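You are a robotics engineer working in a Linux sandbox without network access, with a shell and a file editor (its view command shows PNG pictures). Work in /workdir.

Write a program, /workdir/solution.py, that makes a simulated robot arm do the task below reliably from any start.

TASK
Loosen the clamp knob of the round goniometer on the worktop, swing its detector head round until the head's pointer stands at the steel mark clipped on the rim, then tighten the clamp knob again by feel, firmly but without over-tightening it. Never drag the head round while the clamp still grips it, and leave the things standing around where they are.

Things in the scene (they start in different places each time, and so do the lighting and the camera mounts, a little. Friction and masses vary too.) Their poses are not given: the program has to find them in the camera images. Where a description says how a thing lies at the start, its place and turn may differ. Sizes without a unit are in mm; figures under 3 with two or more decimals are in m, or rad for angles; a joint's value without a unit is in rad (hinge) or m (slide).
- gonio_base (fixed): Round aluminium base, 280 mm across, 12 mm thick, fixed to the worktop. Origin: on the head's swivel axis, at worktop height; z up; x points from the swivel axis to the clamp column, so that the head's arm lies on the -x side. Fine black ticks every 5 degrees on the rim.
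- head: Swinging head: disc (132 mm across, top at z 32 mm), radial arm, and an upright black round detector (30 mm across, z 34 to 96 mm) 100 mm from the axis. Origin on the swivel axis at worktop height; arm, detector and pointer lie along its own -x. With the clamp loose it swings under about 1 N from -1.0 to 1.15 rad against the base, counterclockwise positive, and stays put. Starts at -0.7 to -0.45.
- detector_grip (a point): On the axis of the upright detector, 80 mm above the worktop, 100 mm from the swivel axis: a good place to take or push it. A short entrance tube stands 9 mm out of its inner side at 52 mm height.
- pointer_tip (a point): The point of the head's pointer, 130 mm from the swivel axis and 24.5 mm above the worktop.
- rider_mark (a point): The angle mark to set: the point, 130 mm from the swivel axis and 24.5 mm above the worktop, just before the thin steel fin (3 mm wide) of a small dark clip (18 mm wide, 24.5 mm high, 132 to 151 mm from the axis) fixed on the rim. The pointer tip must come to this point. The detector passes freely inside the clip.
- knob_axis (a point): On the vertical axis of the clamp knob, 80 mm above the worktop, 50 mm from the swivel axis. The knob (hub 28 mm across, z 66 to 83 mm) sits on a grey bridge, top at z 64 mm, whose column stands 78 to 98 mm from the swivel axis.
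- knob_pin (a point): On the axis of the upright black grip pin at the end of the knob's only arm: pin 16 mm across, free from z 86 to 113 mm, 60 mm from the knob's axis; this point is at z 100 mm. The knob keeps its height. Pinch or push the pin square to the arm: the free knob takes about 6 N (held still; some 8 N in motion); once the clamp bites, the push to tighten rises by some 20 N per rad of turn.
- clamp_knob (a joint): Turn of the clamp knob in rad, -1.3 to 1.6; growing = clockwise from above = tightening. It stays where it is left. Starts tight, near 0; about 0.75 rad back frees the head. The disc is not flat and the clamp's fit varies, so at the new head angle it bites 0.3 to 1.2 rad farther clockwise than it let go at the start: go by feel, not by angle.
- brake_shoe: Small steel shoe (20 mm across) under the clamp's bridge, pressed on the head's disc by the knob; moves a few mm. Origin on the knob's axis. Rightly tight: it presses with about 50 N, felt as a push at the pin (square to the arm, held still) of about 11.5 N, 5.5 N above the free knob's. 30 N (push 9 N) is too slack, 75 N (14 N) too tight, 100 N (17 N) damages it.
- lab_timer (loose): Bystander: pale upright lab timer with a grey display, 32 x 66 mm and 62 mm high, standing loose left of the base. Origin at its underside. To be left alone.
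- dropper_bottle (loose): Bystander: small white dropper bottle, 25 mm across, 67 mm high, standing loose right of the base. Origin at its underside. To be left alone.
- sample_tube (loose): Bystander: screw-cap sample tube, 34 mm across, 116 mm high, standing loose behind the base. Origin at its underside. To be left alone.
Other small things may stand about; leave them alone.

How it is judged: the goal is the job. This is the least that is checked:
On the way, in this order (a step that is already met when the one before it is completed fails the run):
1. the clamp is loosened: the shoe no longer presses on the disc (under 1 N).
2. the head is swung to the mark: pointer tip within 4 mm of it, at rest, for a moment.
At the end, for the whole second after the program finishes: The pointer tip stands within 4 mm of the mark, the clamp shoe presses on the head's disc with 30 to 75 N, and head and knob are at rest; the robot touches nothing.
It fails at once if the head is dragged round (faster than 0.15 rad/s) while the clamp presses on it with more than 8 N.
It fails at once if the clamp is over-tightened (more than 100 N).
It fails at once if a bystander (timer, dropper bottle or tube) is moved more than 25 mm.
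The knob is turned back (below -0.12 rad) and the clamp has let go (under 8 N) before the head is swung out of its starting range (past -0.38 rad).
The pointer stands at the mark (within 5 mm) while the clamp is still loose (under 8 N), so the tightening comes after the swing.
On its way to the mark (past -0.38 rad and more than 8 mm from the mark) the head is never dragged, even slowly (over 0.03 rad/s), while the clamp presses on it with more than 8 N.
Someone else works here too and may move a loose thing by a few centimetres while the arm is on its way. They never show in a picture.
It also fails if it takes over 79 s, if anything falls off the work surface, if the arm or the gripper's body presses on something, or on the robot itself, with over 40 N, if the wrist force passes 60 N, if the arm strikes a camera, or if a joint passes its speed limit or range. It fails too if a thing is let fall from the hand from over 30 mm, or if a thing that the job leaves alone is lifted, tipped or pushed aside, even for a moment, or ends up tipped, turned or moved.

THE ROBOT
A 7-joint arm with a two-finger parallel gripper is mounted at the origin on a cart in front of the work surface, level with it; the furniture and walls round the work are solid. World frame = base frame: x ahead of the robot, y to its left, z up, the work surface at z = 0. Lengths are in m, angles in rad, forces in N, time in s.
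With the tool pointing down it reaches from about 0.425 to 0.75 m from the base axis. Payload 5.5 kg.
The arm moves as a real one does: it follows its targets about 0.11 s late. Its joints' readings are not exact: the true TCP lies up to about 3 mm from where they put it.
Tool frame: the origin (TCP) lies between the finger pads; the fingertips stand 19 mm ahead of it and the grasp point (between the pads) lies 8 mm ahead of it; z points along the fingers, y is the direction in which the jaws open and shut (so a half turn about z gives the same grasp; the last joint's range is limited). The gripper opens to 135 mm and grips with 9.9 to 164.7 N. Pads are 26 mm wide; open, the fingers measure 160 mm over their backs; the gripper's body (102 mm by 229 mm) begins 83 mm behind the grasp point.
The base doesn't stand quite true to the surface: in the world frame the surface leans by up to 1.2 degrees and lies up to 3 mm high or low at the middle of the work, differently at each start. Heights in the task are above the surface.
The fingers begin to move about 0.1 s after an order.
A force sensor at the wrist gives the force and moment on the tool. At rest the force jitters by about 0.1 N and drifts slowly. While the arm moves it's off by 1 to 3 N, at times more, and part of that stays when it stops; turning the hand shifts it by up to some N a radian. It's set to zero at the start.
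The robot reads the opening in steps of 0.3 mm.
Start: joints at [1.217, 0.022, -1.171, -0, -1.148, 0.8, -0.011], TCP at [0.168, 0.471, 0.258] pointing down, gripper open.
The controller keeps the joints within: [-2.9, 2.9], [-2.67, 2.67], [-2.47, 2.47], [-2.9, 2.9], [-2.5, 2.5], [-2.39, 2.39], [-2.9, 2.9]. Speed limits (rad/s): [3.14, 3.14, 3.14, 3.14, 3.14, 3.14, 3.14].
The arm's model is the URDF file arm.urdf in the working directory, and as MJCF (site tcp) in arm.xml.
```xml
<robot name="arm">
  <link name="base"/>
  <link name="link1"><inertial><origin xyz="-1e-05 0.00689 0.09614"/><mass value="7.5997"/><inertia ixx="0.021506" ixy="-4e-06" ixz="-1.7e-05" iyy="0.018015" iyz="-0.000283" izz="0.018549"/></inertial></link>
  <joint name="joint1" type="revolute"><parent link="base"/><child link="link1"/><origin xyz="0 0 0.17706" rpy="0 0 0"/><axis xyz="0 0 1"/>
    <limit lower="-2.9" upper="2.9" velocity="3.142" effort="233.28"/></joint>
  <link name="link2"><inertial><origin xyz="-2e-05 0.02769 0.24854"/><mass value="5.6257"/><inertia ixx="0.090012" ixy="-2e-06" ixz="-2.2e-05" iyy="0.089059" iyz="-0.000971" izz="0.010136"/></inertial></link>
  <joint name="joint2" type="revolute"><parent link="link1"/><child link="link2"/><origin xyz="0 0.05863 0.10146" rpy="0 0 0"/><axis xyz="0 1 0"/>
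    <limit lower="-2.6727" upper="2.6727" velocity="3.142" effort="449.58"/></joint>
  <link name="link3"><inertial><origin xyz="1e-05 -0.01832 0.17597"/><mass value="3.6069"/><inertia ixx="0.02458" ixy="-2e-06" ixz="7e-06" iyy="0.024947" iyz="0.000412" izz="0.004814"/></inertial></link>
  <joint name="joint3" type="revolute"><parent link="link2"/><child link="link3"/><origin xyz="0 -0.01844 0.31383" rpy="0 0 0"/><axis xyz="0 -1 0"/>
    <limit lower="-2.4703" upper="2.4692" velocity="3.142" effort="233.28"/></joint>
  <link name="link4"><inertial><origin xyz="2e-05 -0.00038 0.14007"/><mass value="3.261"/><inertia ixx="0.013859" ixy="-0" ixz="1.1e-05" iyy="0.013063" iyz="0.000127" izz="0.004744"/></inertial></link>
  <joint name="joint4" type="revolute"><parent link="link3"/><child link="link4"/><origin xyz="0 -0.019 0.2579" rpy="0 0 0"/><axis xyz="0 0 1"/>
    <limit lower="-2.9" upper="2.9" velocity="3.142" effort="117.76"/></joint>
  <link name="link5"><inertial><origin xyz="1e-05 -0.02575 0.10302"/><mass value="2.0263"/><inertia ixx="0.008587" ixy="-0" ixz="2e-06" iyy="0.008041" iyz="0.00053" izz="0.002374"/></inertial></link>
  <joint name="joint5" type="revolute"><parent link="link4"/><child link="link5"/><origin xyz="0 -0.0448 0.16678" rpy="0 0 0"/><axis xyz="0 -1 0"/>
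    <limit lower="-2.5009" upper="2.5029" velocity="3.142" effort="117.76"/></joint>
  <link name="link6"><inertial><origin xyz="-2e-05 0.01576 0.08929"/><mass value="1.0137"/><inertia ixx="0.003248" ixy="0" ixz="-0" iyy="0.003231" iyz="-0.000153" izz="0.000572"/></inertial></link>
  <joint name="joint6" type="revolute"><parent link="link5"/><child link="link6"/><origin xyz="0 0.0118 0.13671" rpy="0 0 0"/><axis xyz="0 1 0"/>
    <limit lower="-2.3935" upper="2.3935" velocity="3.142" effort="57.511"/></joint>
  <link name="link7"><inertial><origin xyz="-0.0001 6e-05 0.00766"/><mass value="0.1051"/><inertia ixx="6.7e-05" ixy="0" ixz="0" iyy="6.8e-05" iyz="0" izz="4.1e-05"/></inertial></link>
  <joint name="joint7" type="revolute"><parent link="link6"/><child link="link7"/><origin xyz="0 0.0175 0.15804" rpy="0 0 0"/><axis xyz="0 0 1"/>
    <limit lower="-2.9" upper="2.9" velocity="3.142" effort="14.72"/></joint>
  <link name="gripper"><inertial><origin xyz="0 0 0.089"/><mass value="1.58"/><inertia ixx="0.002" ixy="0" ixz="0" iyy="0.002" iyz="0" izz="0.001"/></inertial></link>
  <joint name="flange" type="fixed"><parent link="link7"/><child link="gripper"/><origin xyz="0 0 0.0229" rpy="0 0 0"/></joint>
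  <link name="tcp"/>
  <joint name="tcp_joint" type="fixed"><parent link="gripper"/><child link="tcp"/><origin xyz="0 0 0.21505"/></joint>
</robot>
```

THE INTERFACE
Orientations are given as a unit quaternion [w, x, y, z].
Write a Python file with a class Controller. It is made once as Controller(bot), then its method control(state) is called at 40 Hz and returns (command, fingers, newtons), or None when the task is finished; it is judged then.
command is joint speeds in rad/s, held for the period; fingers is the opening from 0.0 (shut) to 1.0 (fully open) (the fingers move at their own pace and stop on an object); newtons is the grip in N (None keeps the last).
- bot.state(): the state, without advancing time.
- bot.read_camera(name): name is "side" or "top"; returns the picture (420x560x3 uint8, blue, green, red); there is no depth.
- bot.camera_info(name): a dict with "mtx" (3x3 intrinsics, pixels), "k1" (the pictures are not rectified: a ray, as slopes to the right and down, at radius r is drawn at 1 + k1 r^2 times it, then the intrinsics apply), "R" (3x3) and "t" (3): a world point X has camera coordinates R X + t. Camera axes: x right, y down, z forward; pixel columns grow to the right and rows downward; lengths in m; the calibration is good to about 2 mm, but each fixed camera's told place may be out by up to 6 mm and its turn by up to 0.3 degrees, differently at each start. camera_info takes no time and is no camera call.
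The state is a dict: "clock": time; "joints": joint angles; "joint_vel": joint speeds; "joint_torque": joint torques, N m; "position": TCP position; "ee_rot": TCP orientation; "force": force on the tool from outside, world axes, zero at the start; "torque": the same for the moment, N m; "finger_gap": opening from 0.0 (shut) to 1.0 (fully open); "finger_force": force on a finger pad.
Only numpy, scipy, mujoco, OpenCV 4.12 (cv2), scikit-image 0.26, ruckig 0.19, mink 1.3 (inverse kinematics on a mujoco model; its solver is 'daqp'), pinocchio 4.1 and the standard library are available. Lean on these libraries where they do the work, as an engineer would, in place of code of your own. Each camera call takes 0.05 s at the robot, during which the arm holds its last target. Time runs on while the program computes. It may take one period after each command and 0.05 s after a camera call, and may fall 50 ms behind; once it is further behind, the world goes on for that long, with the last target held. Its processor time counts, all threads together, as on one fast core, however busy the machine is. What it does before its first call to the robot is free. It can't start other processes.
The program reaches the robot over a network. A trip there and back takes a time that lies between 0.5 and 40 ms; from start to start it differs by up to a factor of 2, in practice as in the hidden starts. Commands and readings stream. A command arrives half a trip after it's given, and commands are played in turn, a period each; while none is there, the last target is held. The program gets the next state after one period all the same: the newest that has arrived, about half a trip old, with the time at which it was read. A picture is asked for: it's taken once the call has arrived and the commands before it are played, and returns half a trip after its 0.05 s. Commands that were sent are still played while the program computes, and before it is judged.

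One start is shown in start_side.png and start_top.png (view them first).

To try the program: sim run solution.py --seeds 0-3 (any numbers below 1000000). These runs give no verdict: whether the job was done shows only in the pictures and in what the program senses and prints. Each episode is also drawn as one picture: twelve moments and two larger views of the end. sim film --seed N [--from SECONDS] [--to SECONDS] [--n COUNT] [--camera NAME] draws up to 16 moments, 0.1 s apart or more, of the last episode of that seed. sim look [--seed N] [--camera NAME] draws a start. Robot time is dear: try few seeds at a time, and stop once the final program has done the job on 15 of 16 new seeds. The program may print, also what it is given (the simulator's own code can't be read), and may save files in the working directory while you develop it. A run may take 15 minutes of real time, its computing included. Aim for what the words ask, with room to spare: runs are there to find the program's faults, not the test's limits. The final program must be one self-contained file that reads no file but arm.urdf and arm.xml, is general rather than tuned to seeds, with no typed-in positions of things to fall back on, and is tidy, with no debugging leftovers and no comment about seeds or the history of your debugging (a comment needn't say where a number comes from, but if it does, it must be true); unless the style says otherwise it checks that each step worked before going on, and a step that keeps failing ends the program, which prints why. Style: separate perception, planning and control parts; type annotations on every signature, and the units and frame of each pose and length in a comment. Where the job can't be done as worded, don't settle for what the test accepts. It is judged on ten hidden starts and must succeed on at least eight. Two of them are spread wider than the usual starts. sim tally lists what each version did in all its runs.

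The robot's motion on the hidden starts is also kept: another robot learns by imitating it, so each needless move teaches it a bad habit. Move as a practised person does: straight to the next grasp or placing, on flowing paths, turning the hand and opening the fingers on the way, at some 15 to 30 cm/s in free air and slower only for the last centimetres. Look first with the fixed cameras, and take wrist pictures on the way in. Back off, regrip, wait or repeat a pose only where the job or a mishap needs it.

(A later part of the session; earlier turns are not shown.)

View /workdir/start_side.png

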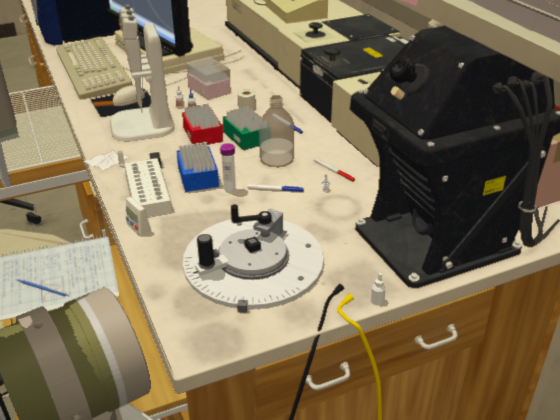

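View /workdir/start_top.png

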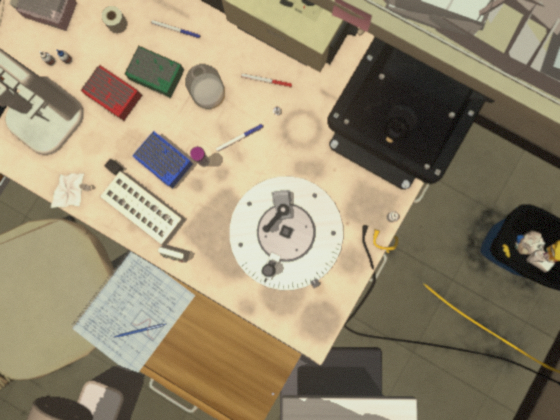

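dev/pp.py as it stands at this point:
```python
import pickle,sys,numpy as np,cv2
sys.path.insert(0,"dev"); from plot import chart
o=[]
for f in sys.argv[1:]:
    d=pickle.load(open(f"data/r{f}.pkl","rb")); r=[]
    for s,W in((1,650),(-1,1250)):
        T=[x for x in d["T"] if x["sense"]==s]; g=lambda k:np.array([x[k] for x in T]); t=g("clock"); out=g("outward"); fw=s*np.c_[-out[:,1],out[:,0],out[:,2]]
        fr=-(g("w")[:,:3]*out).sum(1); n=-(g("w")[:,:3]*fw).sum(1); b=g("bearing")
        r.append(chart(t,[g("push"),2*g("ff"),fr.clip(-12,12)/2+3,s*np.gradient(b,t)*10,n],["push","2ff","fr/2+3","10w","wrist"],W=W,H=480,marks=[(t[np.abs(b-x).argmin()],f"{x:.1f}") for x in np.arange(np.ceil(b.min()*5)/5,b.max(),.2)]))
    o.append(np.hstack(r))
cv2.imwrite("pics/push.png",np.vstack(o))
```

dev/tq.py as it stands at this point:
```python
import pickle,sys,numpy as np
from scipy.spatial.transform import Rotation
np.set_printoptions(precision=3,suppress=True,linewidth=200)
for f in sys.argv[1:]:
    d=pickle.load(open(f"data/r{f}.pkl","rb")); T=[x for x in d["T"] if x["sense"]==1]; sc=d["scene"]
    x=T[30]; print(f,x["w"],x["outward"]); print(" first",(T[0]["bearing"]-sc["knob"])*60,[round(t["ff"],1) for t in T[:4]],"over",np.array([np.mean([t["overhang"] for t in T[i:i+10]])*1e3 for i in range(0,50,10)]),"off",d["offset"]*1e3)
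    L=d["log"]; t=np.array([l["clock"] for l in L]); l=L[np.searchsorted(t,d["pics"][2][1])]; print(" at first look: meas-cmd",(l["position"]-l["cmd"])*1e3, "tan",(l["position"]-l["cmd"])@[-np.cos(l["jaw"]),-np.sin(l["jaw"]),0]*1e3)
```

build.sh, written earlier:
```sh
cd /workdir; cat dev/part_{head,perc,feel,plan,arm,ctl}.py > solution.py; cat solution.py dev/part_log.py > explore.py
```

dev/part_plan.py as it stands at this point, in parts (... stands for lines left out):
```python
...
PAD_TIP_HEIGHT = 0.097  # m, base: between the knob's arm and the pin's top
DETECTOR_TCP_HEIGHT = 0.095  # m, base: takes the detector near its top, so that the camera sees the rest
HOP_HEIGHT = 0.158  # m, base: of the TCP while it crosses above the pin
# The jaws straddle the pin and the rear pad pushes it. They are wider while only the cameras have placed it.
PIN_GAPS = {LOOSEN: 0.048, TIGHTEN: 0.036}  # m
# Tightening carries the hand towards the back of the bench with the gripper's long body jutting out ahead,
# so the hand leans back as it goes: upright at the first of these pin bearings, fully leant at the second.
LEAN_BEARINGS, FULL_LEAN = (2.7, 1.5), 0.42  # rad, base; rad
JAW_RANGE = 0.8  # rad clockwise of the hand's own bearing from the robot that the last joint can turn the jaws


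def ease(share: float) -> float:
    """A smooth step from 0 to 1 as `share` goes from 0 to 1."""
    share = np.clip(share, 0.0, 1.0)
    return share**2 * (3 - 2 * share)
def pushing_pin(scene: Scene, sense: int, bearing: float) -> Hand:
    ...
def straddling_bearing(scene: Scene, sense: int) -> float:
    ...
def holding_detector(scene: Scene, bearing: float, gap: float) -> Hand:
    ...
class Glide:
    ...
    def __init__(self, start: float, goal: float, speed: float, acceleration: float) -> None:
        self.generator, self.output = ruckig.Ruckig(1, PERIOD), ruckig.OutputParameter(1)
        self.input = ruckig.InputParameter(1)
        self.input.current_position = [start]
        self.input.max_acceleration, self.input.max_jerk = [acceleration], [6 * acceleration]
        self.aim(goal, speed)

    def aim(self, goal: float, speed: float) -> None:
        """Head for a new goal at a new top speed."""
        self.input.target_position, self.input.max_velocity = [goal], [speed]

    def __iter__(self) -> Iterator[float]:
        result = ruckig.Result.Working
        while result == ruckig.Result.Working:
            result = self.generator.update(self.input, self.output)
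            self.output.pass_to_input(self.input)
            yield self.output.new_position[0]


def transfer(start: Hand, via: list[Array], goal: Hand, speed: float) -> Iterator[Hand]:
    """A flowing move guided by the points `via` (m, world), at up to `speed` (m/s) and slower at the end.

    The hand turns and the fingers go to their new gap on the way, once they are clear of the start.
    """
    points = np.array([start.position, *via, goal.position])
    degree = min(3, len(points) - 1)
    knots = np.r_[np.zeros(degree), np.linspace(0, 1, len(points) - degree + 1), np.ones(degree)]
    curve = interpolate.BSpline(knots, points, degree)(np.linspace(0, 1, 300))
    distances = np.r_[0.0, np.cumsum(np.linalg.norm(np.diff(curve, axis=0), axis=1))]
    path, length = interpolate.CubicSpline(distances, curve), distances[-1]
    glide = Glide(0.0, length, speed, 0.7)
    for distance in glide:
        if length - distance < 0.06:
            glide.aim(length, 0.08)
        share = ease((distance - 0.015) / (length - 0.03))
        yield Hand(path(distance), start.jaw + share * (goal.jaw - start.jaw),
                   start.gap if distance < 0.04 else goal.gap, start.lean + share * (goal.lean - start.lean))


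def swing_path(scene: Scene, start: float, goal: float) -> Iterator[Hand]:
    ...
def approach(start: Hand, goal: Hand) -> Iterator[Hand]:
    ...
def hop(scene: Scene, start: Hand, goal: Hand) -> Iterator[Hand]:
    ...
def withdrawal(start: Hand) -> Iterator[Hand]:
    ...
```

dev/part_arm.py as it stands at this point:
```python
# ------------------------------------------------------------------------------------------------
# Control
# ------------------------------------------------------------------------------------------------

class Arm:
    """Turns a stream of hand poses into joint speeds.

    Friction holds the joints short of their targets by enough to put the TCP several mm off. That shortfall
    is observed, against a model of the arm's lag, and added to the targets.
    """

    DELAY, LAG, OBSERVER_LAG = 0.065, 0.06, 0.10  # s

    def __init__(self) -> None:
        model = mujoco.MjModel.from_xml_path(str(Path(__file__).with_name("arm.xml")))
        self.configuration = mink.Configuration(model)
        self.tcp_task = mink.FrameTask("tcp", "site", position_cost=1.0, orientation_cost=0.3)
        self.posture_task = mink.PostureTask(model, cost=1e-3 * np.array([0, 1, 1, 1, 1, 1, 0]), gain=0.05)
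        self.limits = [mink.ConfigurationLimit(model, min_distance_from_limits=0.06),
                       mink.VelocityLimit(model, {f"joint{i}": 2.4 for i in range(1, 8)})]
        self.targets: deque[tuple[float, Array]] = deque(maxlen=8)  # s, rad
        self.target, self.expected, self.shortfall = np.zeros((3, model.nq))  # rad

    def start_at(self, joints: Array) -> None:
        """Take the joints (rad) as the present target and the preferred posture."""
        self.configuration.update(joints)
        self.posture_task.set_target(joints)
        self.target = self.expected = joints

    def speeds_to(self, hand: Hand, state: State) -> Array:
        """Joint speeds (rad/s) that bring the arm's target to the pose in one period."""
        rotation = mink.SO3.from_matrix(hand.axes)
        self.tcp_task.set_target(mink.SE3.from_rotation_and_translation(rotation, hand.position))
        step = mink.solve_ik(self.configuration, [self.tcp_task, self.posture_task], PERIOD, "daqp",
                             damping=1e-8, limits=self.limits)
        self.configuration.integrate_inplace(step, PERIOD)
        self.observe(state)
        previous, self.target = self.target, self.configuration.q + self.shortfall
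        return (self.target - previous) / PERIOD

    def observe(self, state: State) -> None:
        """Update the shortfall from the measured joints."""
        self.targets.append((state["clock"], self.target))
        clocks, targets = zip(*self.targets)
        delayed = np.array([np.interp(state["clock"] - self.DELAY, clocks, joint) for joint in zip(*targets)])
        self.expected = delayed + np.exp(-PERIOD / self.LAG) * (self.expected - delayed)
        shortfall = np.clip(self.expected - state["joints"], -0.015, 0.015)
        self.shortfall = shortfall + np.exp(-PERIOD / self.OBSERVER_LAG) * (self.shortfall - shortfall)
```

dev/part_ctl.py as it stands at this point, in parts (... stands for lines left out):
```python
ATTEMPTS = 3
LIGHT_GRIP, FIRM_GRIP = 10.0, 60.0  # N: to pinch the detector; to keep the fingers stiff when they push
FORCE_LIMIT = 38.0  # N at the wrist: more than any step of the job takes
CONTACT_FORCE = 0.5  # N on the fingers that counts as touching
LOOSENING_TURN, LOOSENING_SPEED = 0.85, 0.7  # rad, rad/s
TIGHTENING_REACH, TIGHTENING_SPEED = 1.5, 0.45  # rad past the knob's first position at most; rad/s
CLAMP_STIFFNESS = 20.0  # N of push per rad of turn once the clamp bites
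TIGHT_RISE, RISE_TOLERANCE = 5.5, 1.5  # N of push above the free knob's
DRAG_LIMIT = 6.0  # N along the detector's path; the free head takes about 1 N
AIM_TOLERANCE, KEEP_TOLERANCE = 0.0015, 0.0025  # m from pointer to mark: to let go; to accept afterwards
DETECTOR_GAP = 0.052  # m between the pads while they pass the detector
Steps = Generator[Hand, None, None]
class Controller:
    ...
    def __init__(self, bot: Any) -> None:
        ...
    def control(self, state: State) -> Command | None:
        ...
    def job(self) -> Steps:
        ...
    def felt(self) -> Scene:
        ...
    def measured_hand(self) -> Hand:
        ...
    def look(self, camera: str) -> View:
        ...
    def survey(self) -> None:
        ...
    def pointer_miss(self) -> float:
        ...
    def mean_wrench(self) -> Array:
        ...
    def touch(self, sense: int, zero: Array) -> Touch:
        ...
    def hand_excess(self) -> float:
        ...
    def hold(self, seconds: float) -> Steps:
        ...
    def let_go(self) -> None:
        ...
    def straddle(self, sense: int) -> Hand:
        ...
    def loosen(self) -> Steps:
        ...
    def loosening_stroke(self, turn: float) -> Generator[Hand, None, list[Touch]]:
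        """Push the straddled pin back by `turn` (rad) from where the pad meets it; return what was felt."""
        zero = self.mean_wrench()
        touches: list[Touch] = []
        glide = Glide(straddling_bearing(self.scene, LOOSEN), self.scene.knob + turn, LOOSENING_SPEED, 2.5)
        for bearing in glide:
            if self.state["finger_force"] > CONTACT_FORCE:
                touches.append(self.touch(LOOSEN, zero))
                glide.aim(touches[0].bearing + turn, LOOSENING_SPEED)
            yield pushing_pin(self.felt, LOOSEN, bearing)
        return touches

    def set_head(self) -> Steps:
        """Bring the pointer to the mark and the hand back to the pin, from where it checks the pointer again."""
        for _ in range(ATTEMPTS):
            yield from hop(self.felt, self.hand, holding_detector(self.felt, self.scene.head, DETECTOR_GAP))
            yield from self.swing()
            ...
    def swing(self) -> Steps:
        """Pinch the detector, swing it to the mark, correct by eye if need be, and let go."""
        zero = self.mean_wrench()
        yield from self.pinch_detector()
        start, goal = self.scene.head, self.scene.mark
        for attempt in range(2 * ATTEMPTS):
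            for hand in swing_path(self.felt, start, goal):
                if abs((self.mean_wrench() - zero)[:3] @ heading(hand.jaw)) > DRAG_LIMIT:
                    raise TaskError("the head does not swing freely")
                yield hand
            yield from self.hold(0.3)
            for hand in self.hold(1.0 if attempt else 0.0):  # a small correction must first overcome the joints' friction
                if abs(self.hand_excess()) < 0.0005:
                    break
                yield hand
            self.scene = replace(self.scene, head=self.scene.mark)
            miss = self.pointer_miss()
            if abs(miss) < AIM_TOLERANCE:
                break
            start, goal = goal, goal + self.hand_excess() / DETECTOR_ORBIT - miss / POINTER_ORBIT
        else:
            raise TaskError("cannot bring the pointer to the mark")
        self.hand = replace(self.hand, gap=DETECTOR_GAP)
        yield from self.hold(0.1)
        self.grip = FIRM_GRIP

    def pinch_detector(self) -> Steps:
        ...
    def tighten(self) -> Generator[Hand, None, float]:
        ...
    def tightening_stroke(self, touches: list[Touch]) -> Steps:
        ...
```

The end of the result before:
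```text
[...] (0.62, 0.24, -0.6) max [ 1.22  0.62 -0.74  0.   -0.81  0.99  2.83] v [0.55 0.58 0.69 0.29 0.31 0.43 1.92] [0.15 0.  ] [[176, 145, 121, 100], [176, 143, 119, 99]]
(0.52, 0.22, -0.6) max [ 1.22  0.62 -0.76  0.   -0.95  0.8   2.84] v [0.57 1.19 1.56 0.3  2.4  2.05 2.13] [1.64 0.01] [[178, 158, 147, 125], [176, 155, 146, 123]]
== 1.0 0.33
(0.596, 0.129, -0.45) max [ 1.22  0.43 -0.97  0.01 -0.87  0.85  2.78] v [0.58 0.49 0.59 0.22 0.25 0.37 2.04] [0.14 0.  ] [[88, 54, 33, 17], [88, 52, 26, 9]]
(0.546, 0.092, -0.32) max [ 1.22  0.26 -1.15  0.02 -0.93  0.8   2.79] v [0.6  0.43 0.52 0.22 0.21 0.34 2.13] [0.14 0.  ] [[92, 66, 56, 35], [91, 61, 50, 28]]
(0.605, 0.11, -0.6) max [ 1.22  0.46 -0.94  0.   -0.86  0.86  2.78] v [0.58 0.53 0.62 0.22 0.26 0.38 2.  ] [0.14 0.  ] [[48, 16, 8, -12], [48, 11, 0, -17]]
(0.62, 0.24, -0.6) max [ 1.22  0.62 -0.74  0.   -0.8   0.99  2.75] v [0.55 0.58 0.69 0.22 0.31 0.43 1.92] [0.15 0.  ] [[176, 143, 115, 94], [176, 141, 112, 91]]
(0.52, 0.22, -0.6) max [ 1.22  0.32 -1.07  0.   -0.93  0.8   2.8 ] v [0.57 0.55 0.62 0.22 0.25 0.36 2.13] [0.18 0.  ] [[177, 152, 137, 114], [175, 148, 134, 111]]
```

```bash
cd /workdir; sed -i "s/^JAW_RANGE = 0.8/JAW_RANGE = 0.9/" dev/part_plan.py; bash dev/build.sh; sim run explore.py --seeds 9-11
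sed -i 's/fw=s\*np.c_.*/fw=s*np.c_[-out[:,1],out[:,0],out[:,2]]/' dev/pp.py; python3 dev/plot.py data/r149428.pkl; python3 dev/pp.py 164059 149941 149428; python3 dev/tq.py 164059 149941 149428
```

View /workdir/pics/push.png

View /workdir/pics/plot.png

```text
seed 9: ran (18.09 s, 0.26 s of it while the program computed)
  peaks (forces smoothed over 0.04 s; joint_speed as a share of its limit): {'wrist_N': 22.39, 'joint_speed': 0.51}
  printed:
    t=8.79 miss 2.91 excess 1.01
    t=9.75 miss 0.93 excess 0.49
    t=11.52 miss 0.98 excess 2.38
    t=16.73 miss 0.72 excess -0.47
    Done: pointer 0.7 mm from the mark, push 5.4 N above the free knob's.
    log 164059 offset [-3.  -2.6  0. ] base [0.572 0.157 0.25  0.065]
seed 10: ran (18.42 s, 0.27 s of it while the program computed)
  peaks (forces smoothed over 0.04 s; joint_speed as a share of its limit): {'wrist_N': 20.33, 'joint_speed': 0.48}
  printed:
    t=9.15 miss 1.62 excess 1.27
    t=10.11 miss 0.20 excess 0.42
    t=11.90 miss -0.69 excess 3.45
    t=17.07 miss -0.67 excess -0.59
    Done: pointer 0.7 mm from the mark, push 4.7 N above the free knob's.
    log 149941 offset [-1.3 -2.3  0. ] base [ 0.546  0.092 -0.324  0.339]
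seed 11: ran (18.77 s, 0.25 s of it while the program computed)
  peaks (forces smoothed over 0.04 s; joint_speed as a share of its limit): {'wrist_N': 20.18, 'joint_speed': 0.49}
  printed:
    t=9.42 miss 2.66 excess 1.19
    t=10.10 miss 0.55 excess 0.44
    t=11.86 miss -0.09 excess 2.92
    t=17.40 miss -0.09 excess -0.41
    Done: pointer 0.1 mm from the mark, push 5.2 N above the free knob's.
    log 149428 offset [-1.7 -1.   0. ] base [ 0.595  0.129 -0.451  0.511]
seed 9 drawn, picture: /workdir/pics/film_22_9.png
seed 10 drawn, picture: /workdir/pics/film_22_10.png
seed 11 drawn, picture: /workdir/pics/film_22_11.png
3 run
164059 [-5.793 11.048  3.006  2.708  1.749  0.164] [-0.998  0.065  0.   ]
 first 4.095006412288482 [2.5, 2.1, 2.3, 2.5] over [0.861 2.086 3.667 3.801 1.528] off [-2.953 -2.649  0.   ]
 at first look: meas-cmd [ 1.013 -0.731  0.256] tan 1.0082858643768078
149941 [-0.155 10.41  -2.252  2.876 -0.203  0.153] [-0.796  0.605  0.   ]
 first 1.8510834903574835 [2.2, 2.3, 2.6, 2.8] over [-4.139 -0.334  0.087 -0.086  1.03 ] off [-1.292 -2.344  0.   ]
 at first look: meas-cmd [ 1.392 -1.242  2.742] tan 1.2630337542218297
149428 [ 1.733 10.499 -5.435  2.465 -0.658  0.12 ] [-0.741  0.671  0.   ]
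 first 1.8435153162260942 [2.2, 2.4, 2.5, 2.7] over [-1.458 -0.516  0.809  2.215  0.718] off [-1.721 -1.042  0.   ]
 at first look: meas-cmd [ 0.908 -1.137  2.945] tan 1.1890638349349647
```

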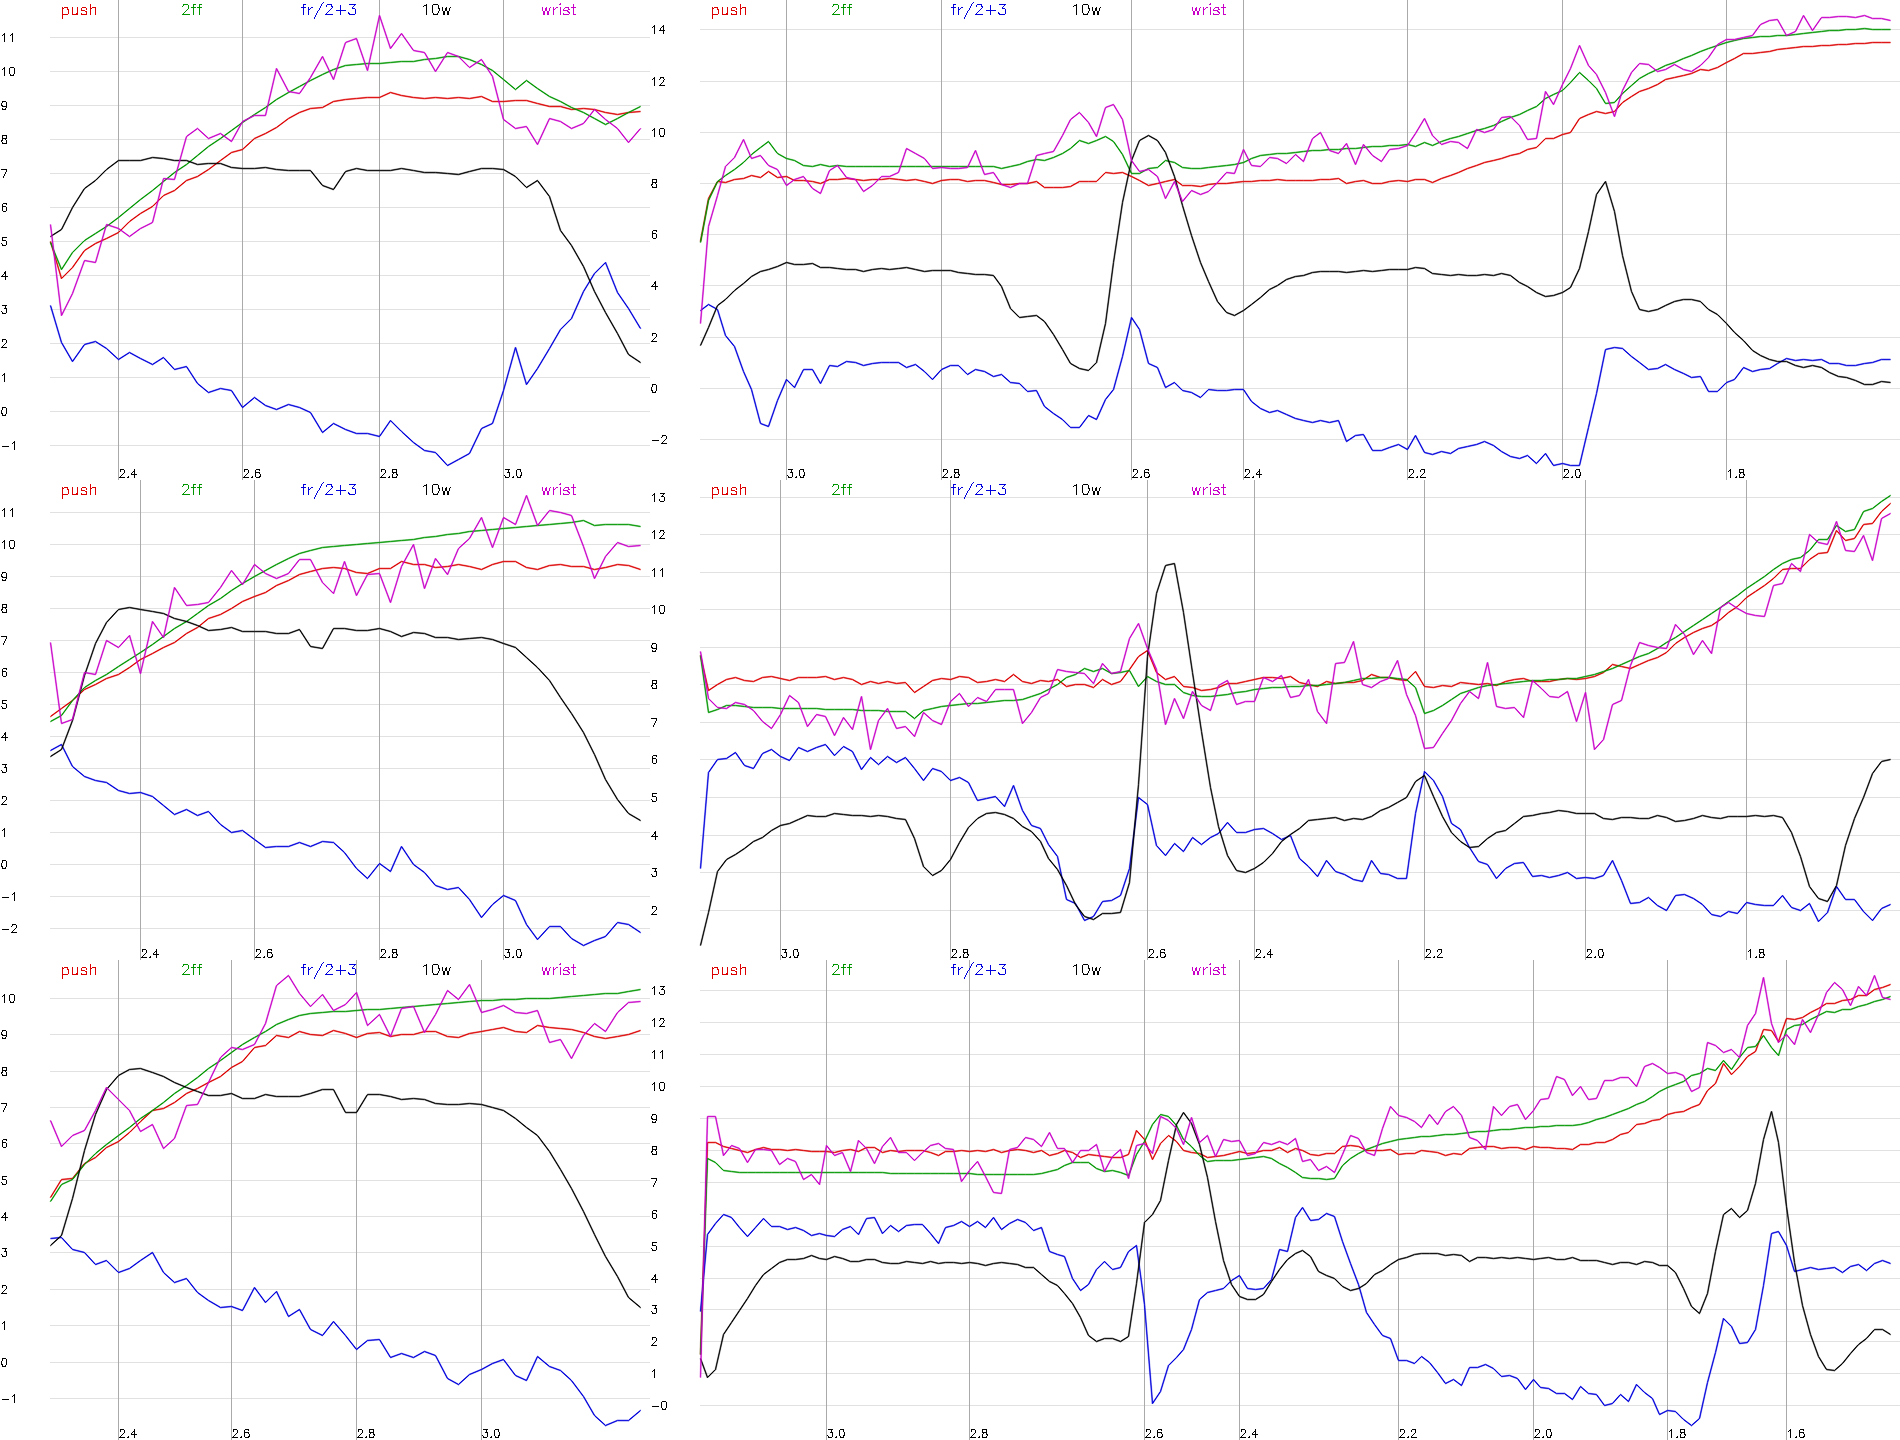

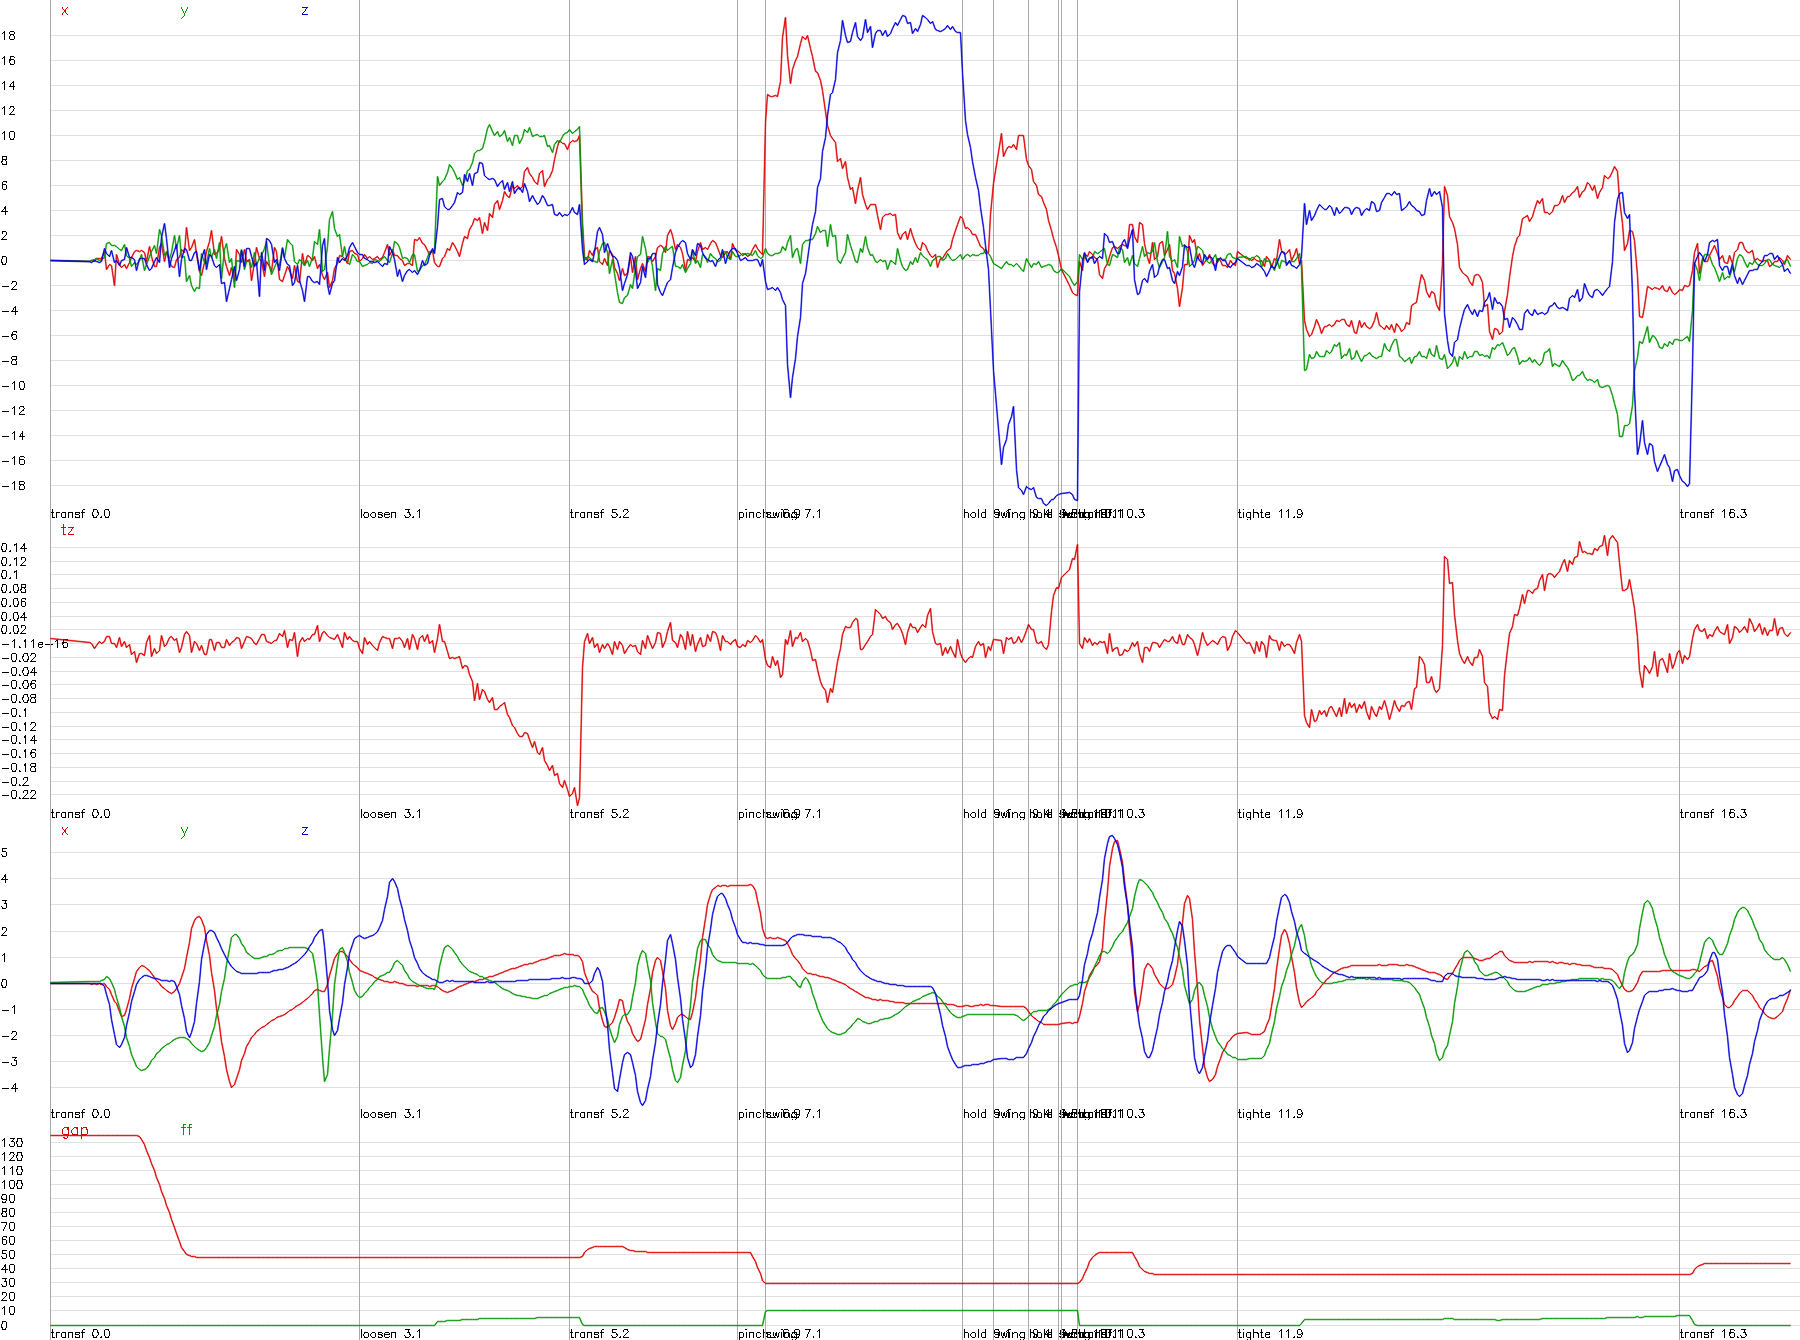

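```bash
cd /workdir; cat > dev/plant.py <<'E'
import pickle,sys,numpy as np
from scipy import optimize
def sim(t,u,d,tau,b):
    tt=np.arange(t[0],t[-1],.005); x=np.interp(tt-d,t,u); q=np.empty_like(x); z=x[0]
    for i,xi in enumerate(x):
        e=xi-z; z+=.005/tau*(e-min(max(e,-b),b)); q[i]=z
    return np.interp(t,tt,q)
if __name__=="__main__":
  for f in sys.argv[1:]:
    d=pickle.load(open(f"data/r{f}.pkl","rb")); L=d["log"]; A=lambda k:np.array([l[k] for l in L]); t=A("clock"); j=A("joints"); v=A("v")
    tg=j[0]+np.vstack([np.zeros(7),np.cumsum(v,0)[:-1]*.025])
    for k in range(7):
        r=optimize.least_squares(lambda p:1e3*(sim(t,tg[:,k],*p[:3])+p[3]-j[:,k])[40:],[.05,.06,.004,0],x_scale=[.01,.01,.001,.001]); print(f,k,(r.x*1e3).round(1),r.fun.std().round(2))
E
python3 dev/plant.py 164059 149941 149428
```

```text
164059 0 [74.5 39.3  2.3  0.9] 2.38
164059 1 [68.  62.1  4.6  1.5] 2.56
164059 2 [69.  48.8  3.4 -2.4] 2.84
164059 3 [113.1   0.3   4.9   0.8] 2.08
164059 4 [100.5  19.9   4.    1.2] 1.84
164059 5 [87.3 39.4  4.1 -1.8] 3.55
164059 6 [51.9 65.3  1.3  0.6] 1.18
149941 0 [73.9 39.1  2.9 -0.1] 2.11
149941 1 [74.3 52.9  4.   0.9] 3.41
149941 2 [72.1 42.6  3.7 -1.9] 2.51
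149941 3 [57.  84.2  4.2  0.5] 1.54
149941 4 [103.8  24.7   2.5   0.9] 1.53
149941 5 [85.8 31.9  4.3 -2. ] 2.85
149941 6 [52.7 65.1  0.7  0.3] 1.24
149428 0 [75.1 37.8  2.9 -0.2] 2.08
149428 1 [65.9 64.4  3.9  1.4] 3.45
149428 2 [72.1 41.2  3.8 -2. ] 2.4
149428 3 [82.7 59.1  3.6  0.2] 1.11
149428 4 [100.   30.3   2.7   0.9] 1.49
149428 5 [82.2 37.9  3.9 -2.2] 2.85
149428 6 [52.3 65.2  0.8  0.5] 1.55
```

```bash
cd /workdir; python3 - <<'E'
p=open("dev/part_arm.py").read()
p=p.replace('''    Friction holds the joints short of their targets by enough to put the TCP several mm off. That shortfall
    is observed, against a model of the arm's lag, and added to the targets.
''','''    Friction holds the joints short of their targets by enough to put the TCP several mm off. So each target
    leads in the direction its joint last moved, and what shortfall is still observed, against a model of the
    arm's lag, is added too.
''').replace("# s\n\n    def __init__","# s\n    MAX_LEAD, MAX_SHORTFALL = 0.004, 0.012  # rad\n\n    def __init__")
p=p.replace("self.expected, self.shortfall = np.zeros((3, model.nq))  # rad","self.expected, self.shortfall, self.lead = np.zeros((4, model.nq))  # rad; target without lead")
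p=p.replace('''        previous, self.target = self.target, self.configuration.q + self.shortfall
        return (self.target - previous) / PERIOD''','''        previous = self.target + self.lead
        self.target = self.configuration.q + self.shortfall
        self.lead = np.clip(self.lead + PERIOD * np.clip(6 * step, -0.06, 0.06), -self.MAX_LEAD, self.MAX_LEAD)
        return (self.target + self.lead - previous) / PERIOD''').replace("-0.015, 0.015","-self.MAX_SHORTFALL, self.MAX_SHORTFALL")
open("dev/part_arm.py","w").write(p)
p=open("dev/part_ctl.py").read()
a=p.index("        zero = self.mean_wrench()\n        last = ")
p=p[:a]+'''        zero = self.mean_wrench()
        bearing = straddling_bearing(self.scene, TIGHTEN)
        goal = self.scene.knob - (TIGHT_RISE - clamp_rise(touches)) / CLAMP_STIFFNESS
        resting = 0.0  # s
        glide = Glide(bearing, goal, TIGHTENING_SPEED, 2.5)
        while resting < 0.2:
            if self.state["finger_force"] > CONTACT_FORCE:
                touches.append(self.touch(TIGHTEN, zero))
                goal = touches[-1].bearing - (TIGHT_RISE - clamp_rise(touches)) / CLAMP_STIFFNESS
                glide.aim(max(goal, self.first_knob - TIGHTENING_REACH), TIGHTENING_SPEED)
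            advance = max(bearing - glide.step(), 0.0)
            bearing -= advance
            resting = resting + PERIOD if advance < 0.1 * PERIOD else 0.0
            yield pushing_pin(self.felt, TIGHTEN, bearing)
'''
open("dev/part_ctl.py","w").write(p)
p=open("dev/part_plan.py").read()
a=p.index("    def __iter__"); b=p.index("def transfer")
p=p[:a]+'''    def step(self) -> float:
        """The coordinate one period on."""
        self.arrived = self.generator.update(self.input, self.output) != ruckig.Result.Working
        self.output.pass_to_input(self.input)
        return self.output.new_position[0]

    def __iter__(self) -> Iterator[float]:
        while not self.arrived:
            yield self.step()


'''+p[b:]
p=p.replace("        self.aim(goal, speed)\n\n","        self.arrived = False\n        self.aim(goal, speed)\n\n",1)
open("dev/part_plan.py","w").write(p)
E
bash dev/build.sh; sim run explore.py --seeds 9-11
python3 dev/plot.py data/r149428.pkl; python3 dev/pp.py 164059 149941 149428
```

View /workdir/pics/push.png

View /workdir/pics/plot.png

```text
seed 9: ran (16.92 s, 0.27 s of it while the program computed)
  peaks (forces smoothed over 0.04 s; joint_speed as a share of its limit): {'wrist_N': 21.12, 'joint_speed': 0.5}
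  printed:
    t=8.82 miss 0.35 excess -0.50
    t=10.58 miss 0.46 excess 0.40
    t=15.55 miss 0.10 excess -0.68
    Done: pointer 0.1 mm from the mark, push 5.2 N above the free knob's.
    log 164059 offset [-4.  -2.2  0. ] base [0.572 0.157 0.25  0.065]
seed 10: ran (17.67 s, 0.27 s of it while the program computed)
  peaks (forces smoothed over 0.04 s; joint_speed as a share of its limit): {'wrist_N': 18.88, 'joint_speed': 0.48}
  printed:
    t=9.15 miss 0.18 excess 0.60
    t=10.93 miss -0.61 excess 3.02
    t=16.30 miss -0.49 excess -0.32
    Done: pointer 0.5 mm from the mark, push 5.0 N above the free knob's.
    log 149941 offset [-1.4 -2.2  0. ] base [ 0.546  0.092 -0.324  0.339]
seed 11: ran (19.0 s, 0.26 s of it while the program computed)
  peaks (forces smoothed over 0.04 s; joint_speed as a share of its limit): {'wrist_N': 20.75, 'joint_speed': 0.49}
  printed:
    t=9.43 miss -1.60 excess -0.78
    t=10.18 miss 0.13 excess -0.47
    t=11.94 miss 0.00 excess -0.68
    t=17.63 miss 0.03 excess 0.73
    Done: pointer 0.0 mm from the mark, push 5.3 N above the free knob's.
    log 149428 offset [-2.  -0.3  0. ] base [ 0.595  0.129 -0.451  0.511]
seed 9 drawn, picture: /workdir/pics/film_25_9.png
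seed 10 drawn, picture: /workdir/pics/film_25_10.png
seed 11 drawn, picture: /workdir/pics/film_25_11.png
3 run
```

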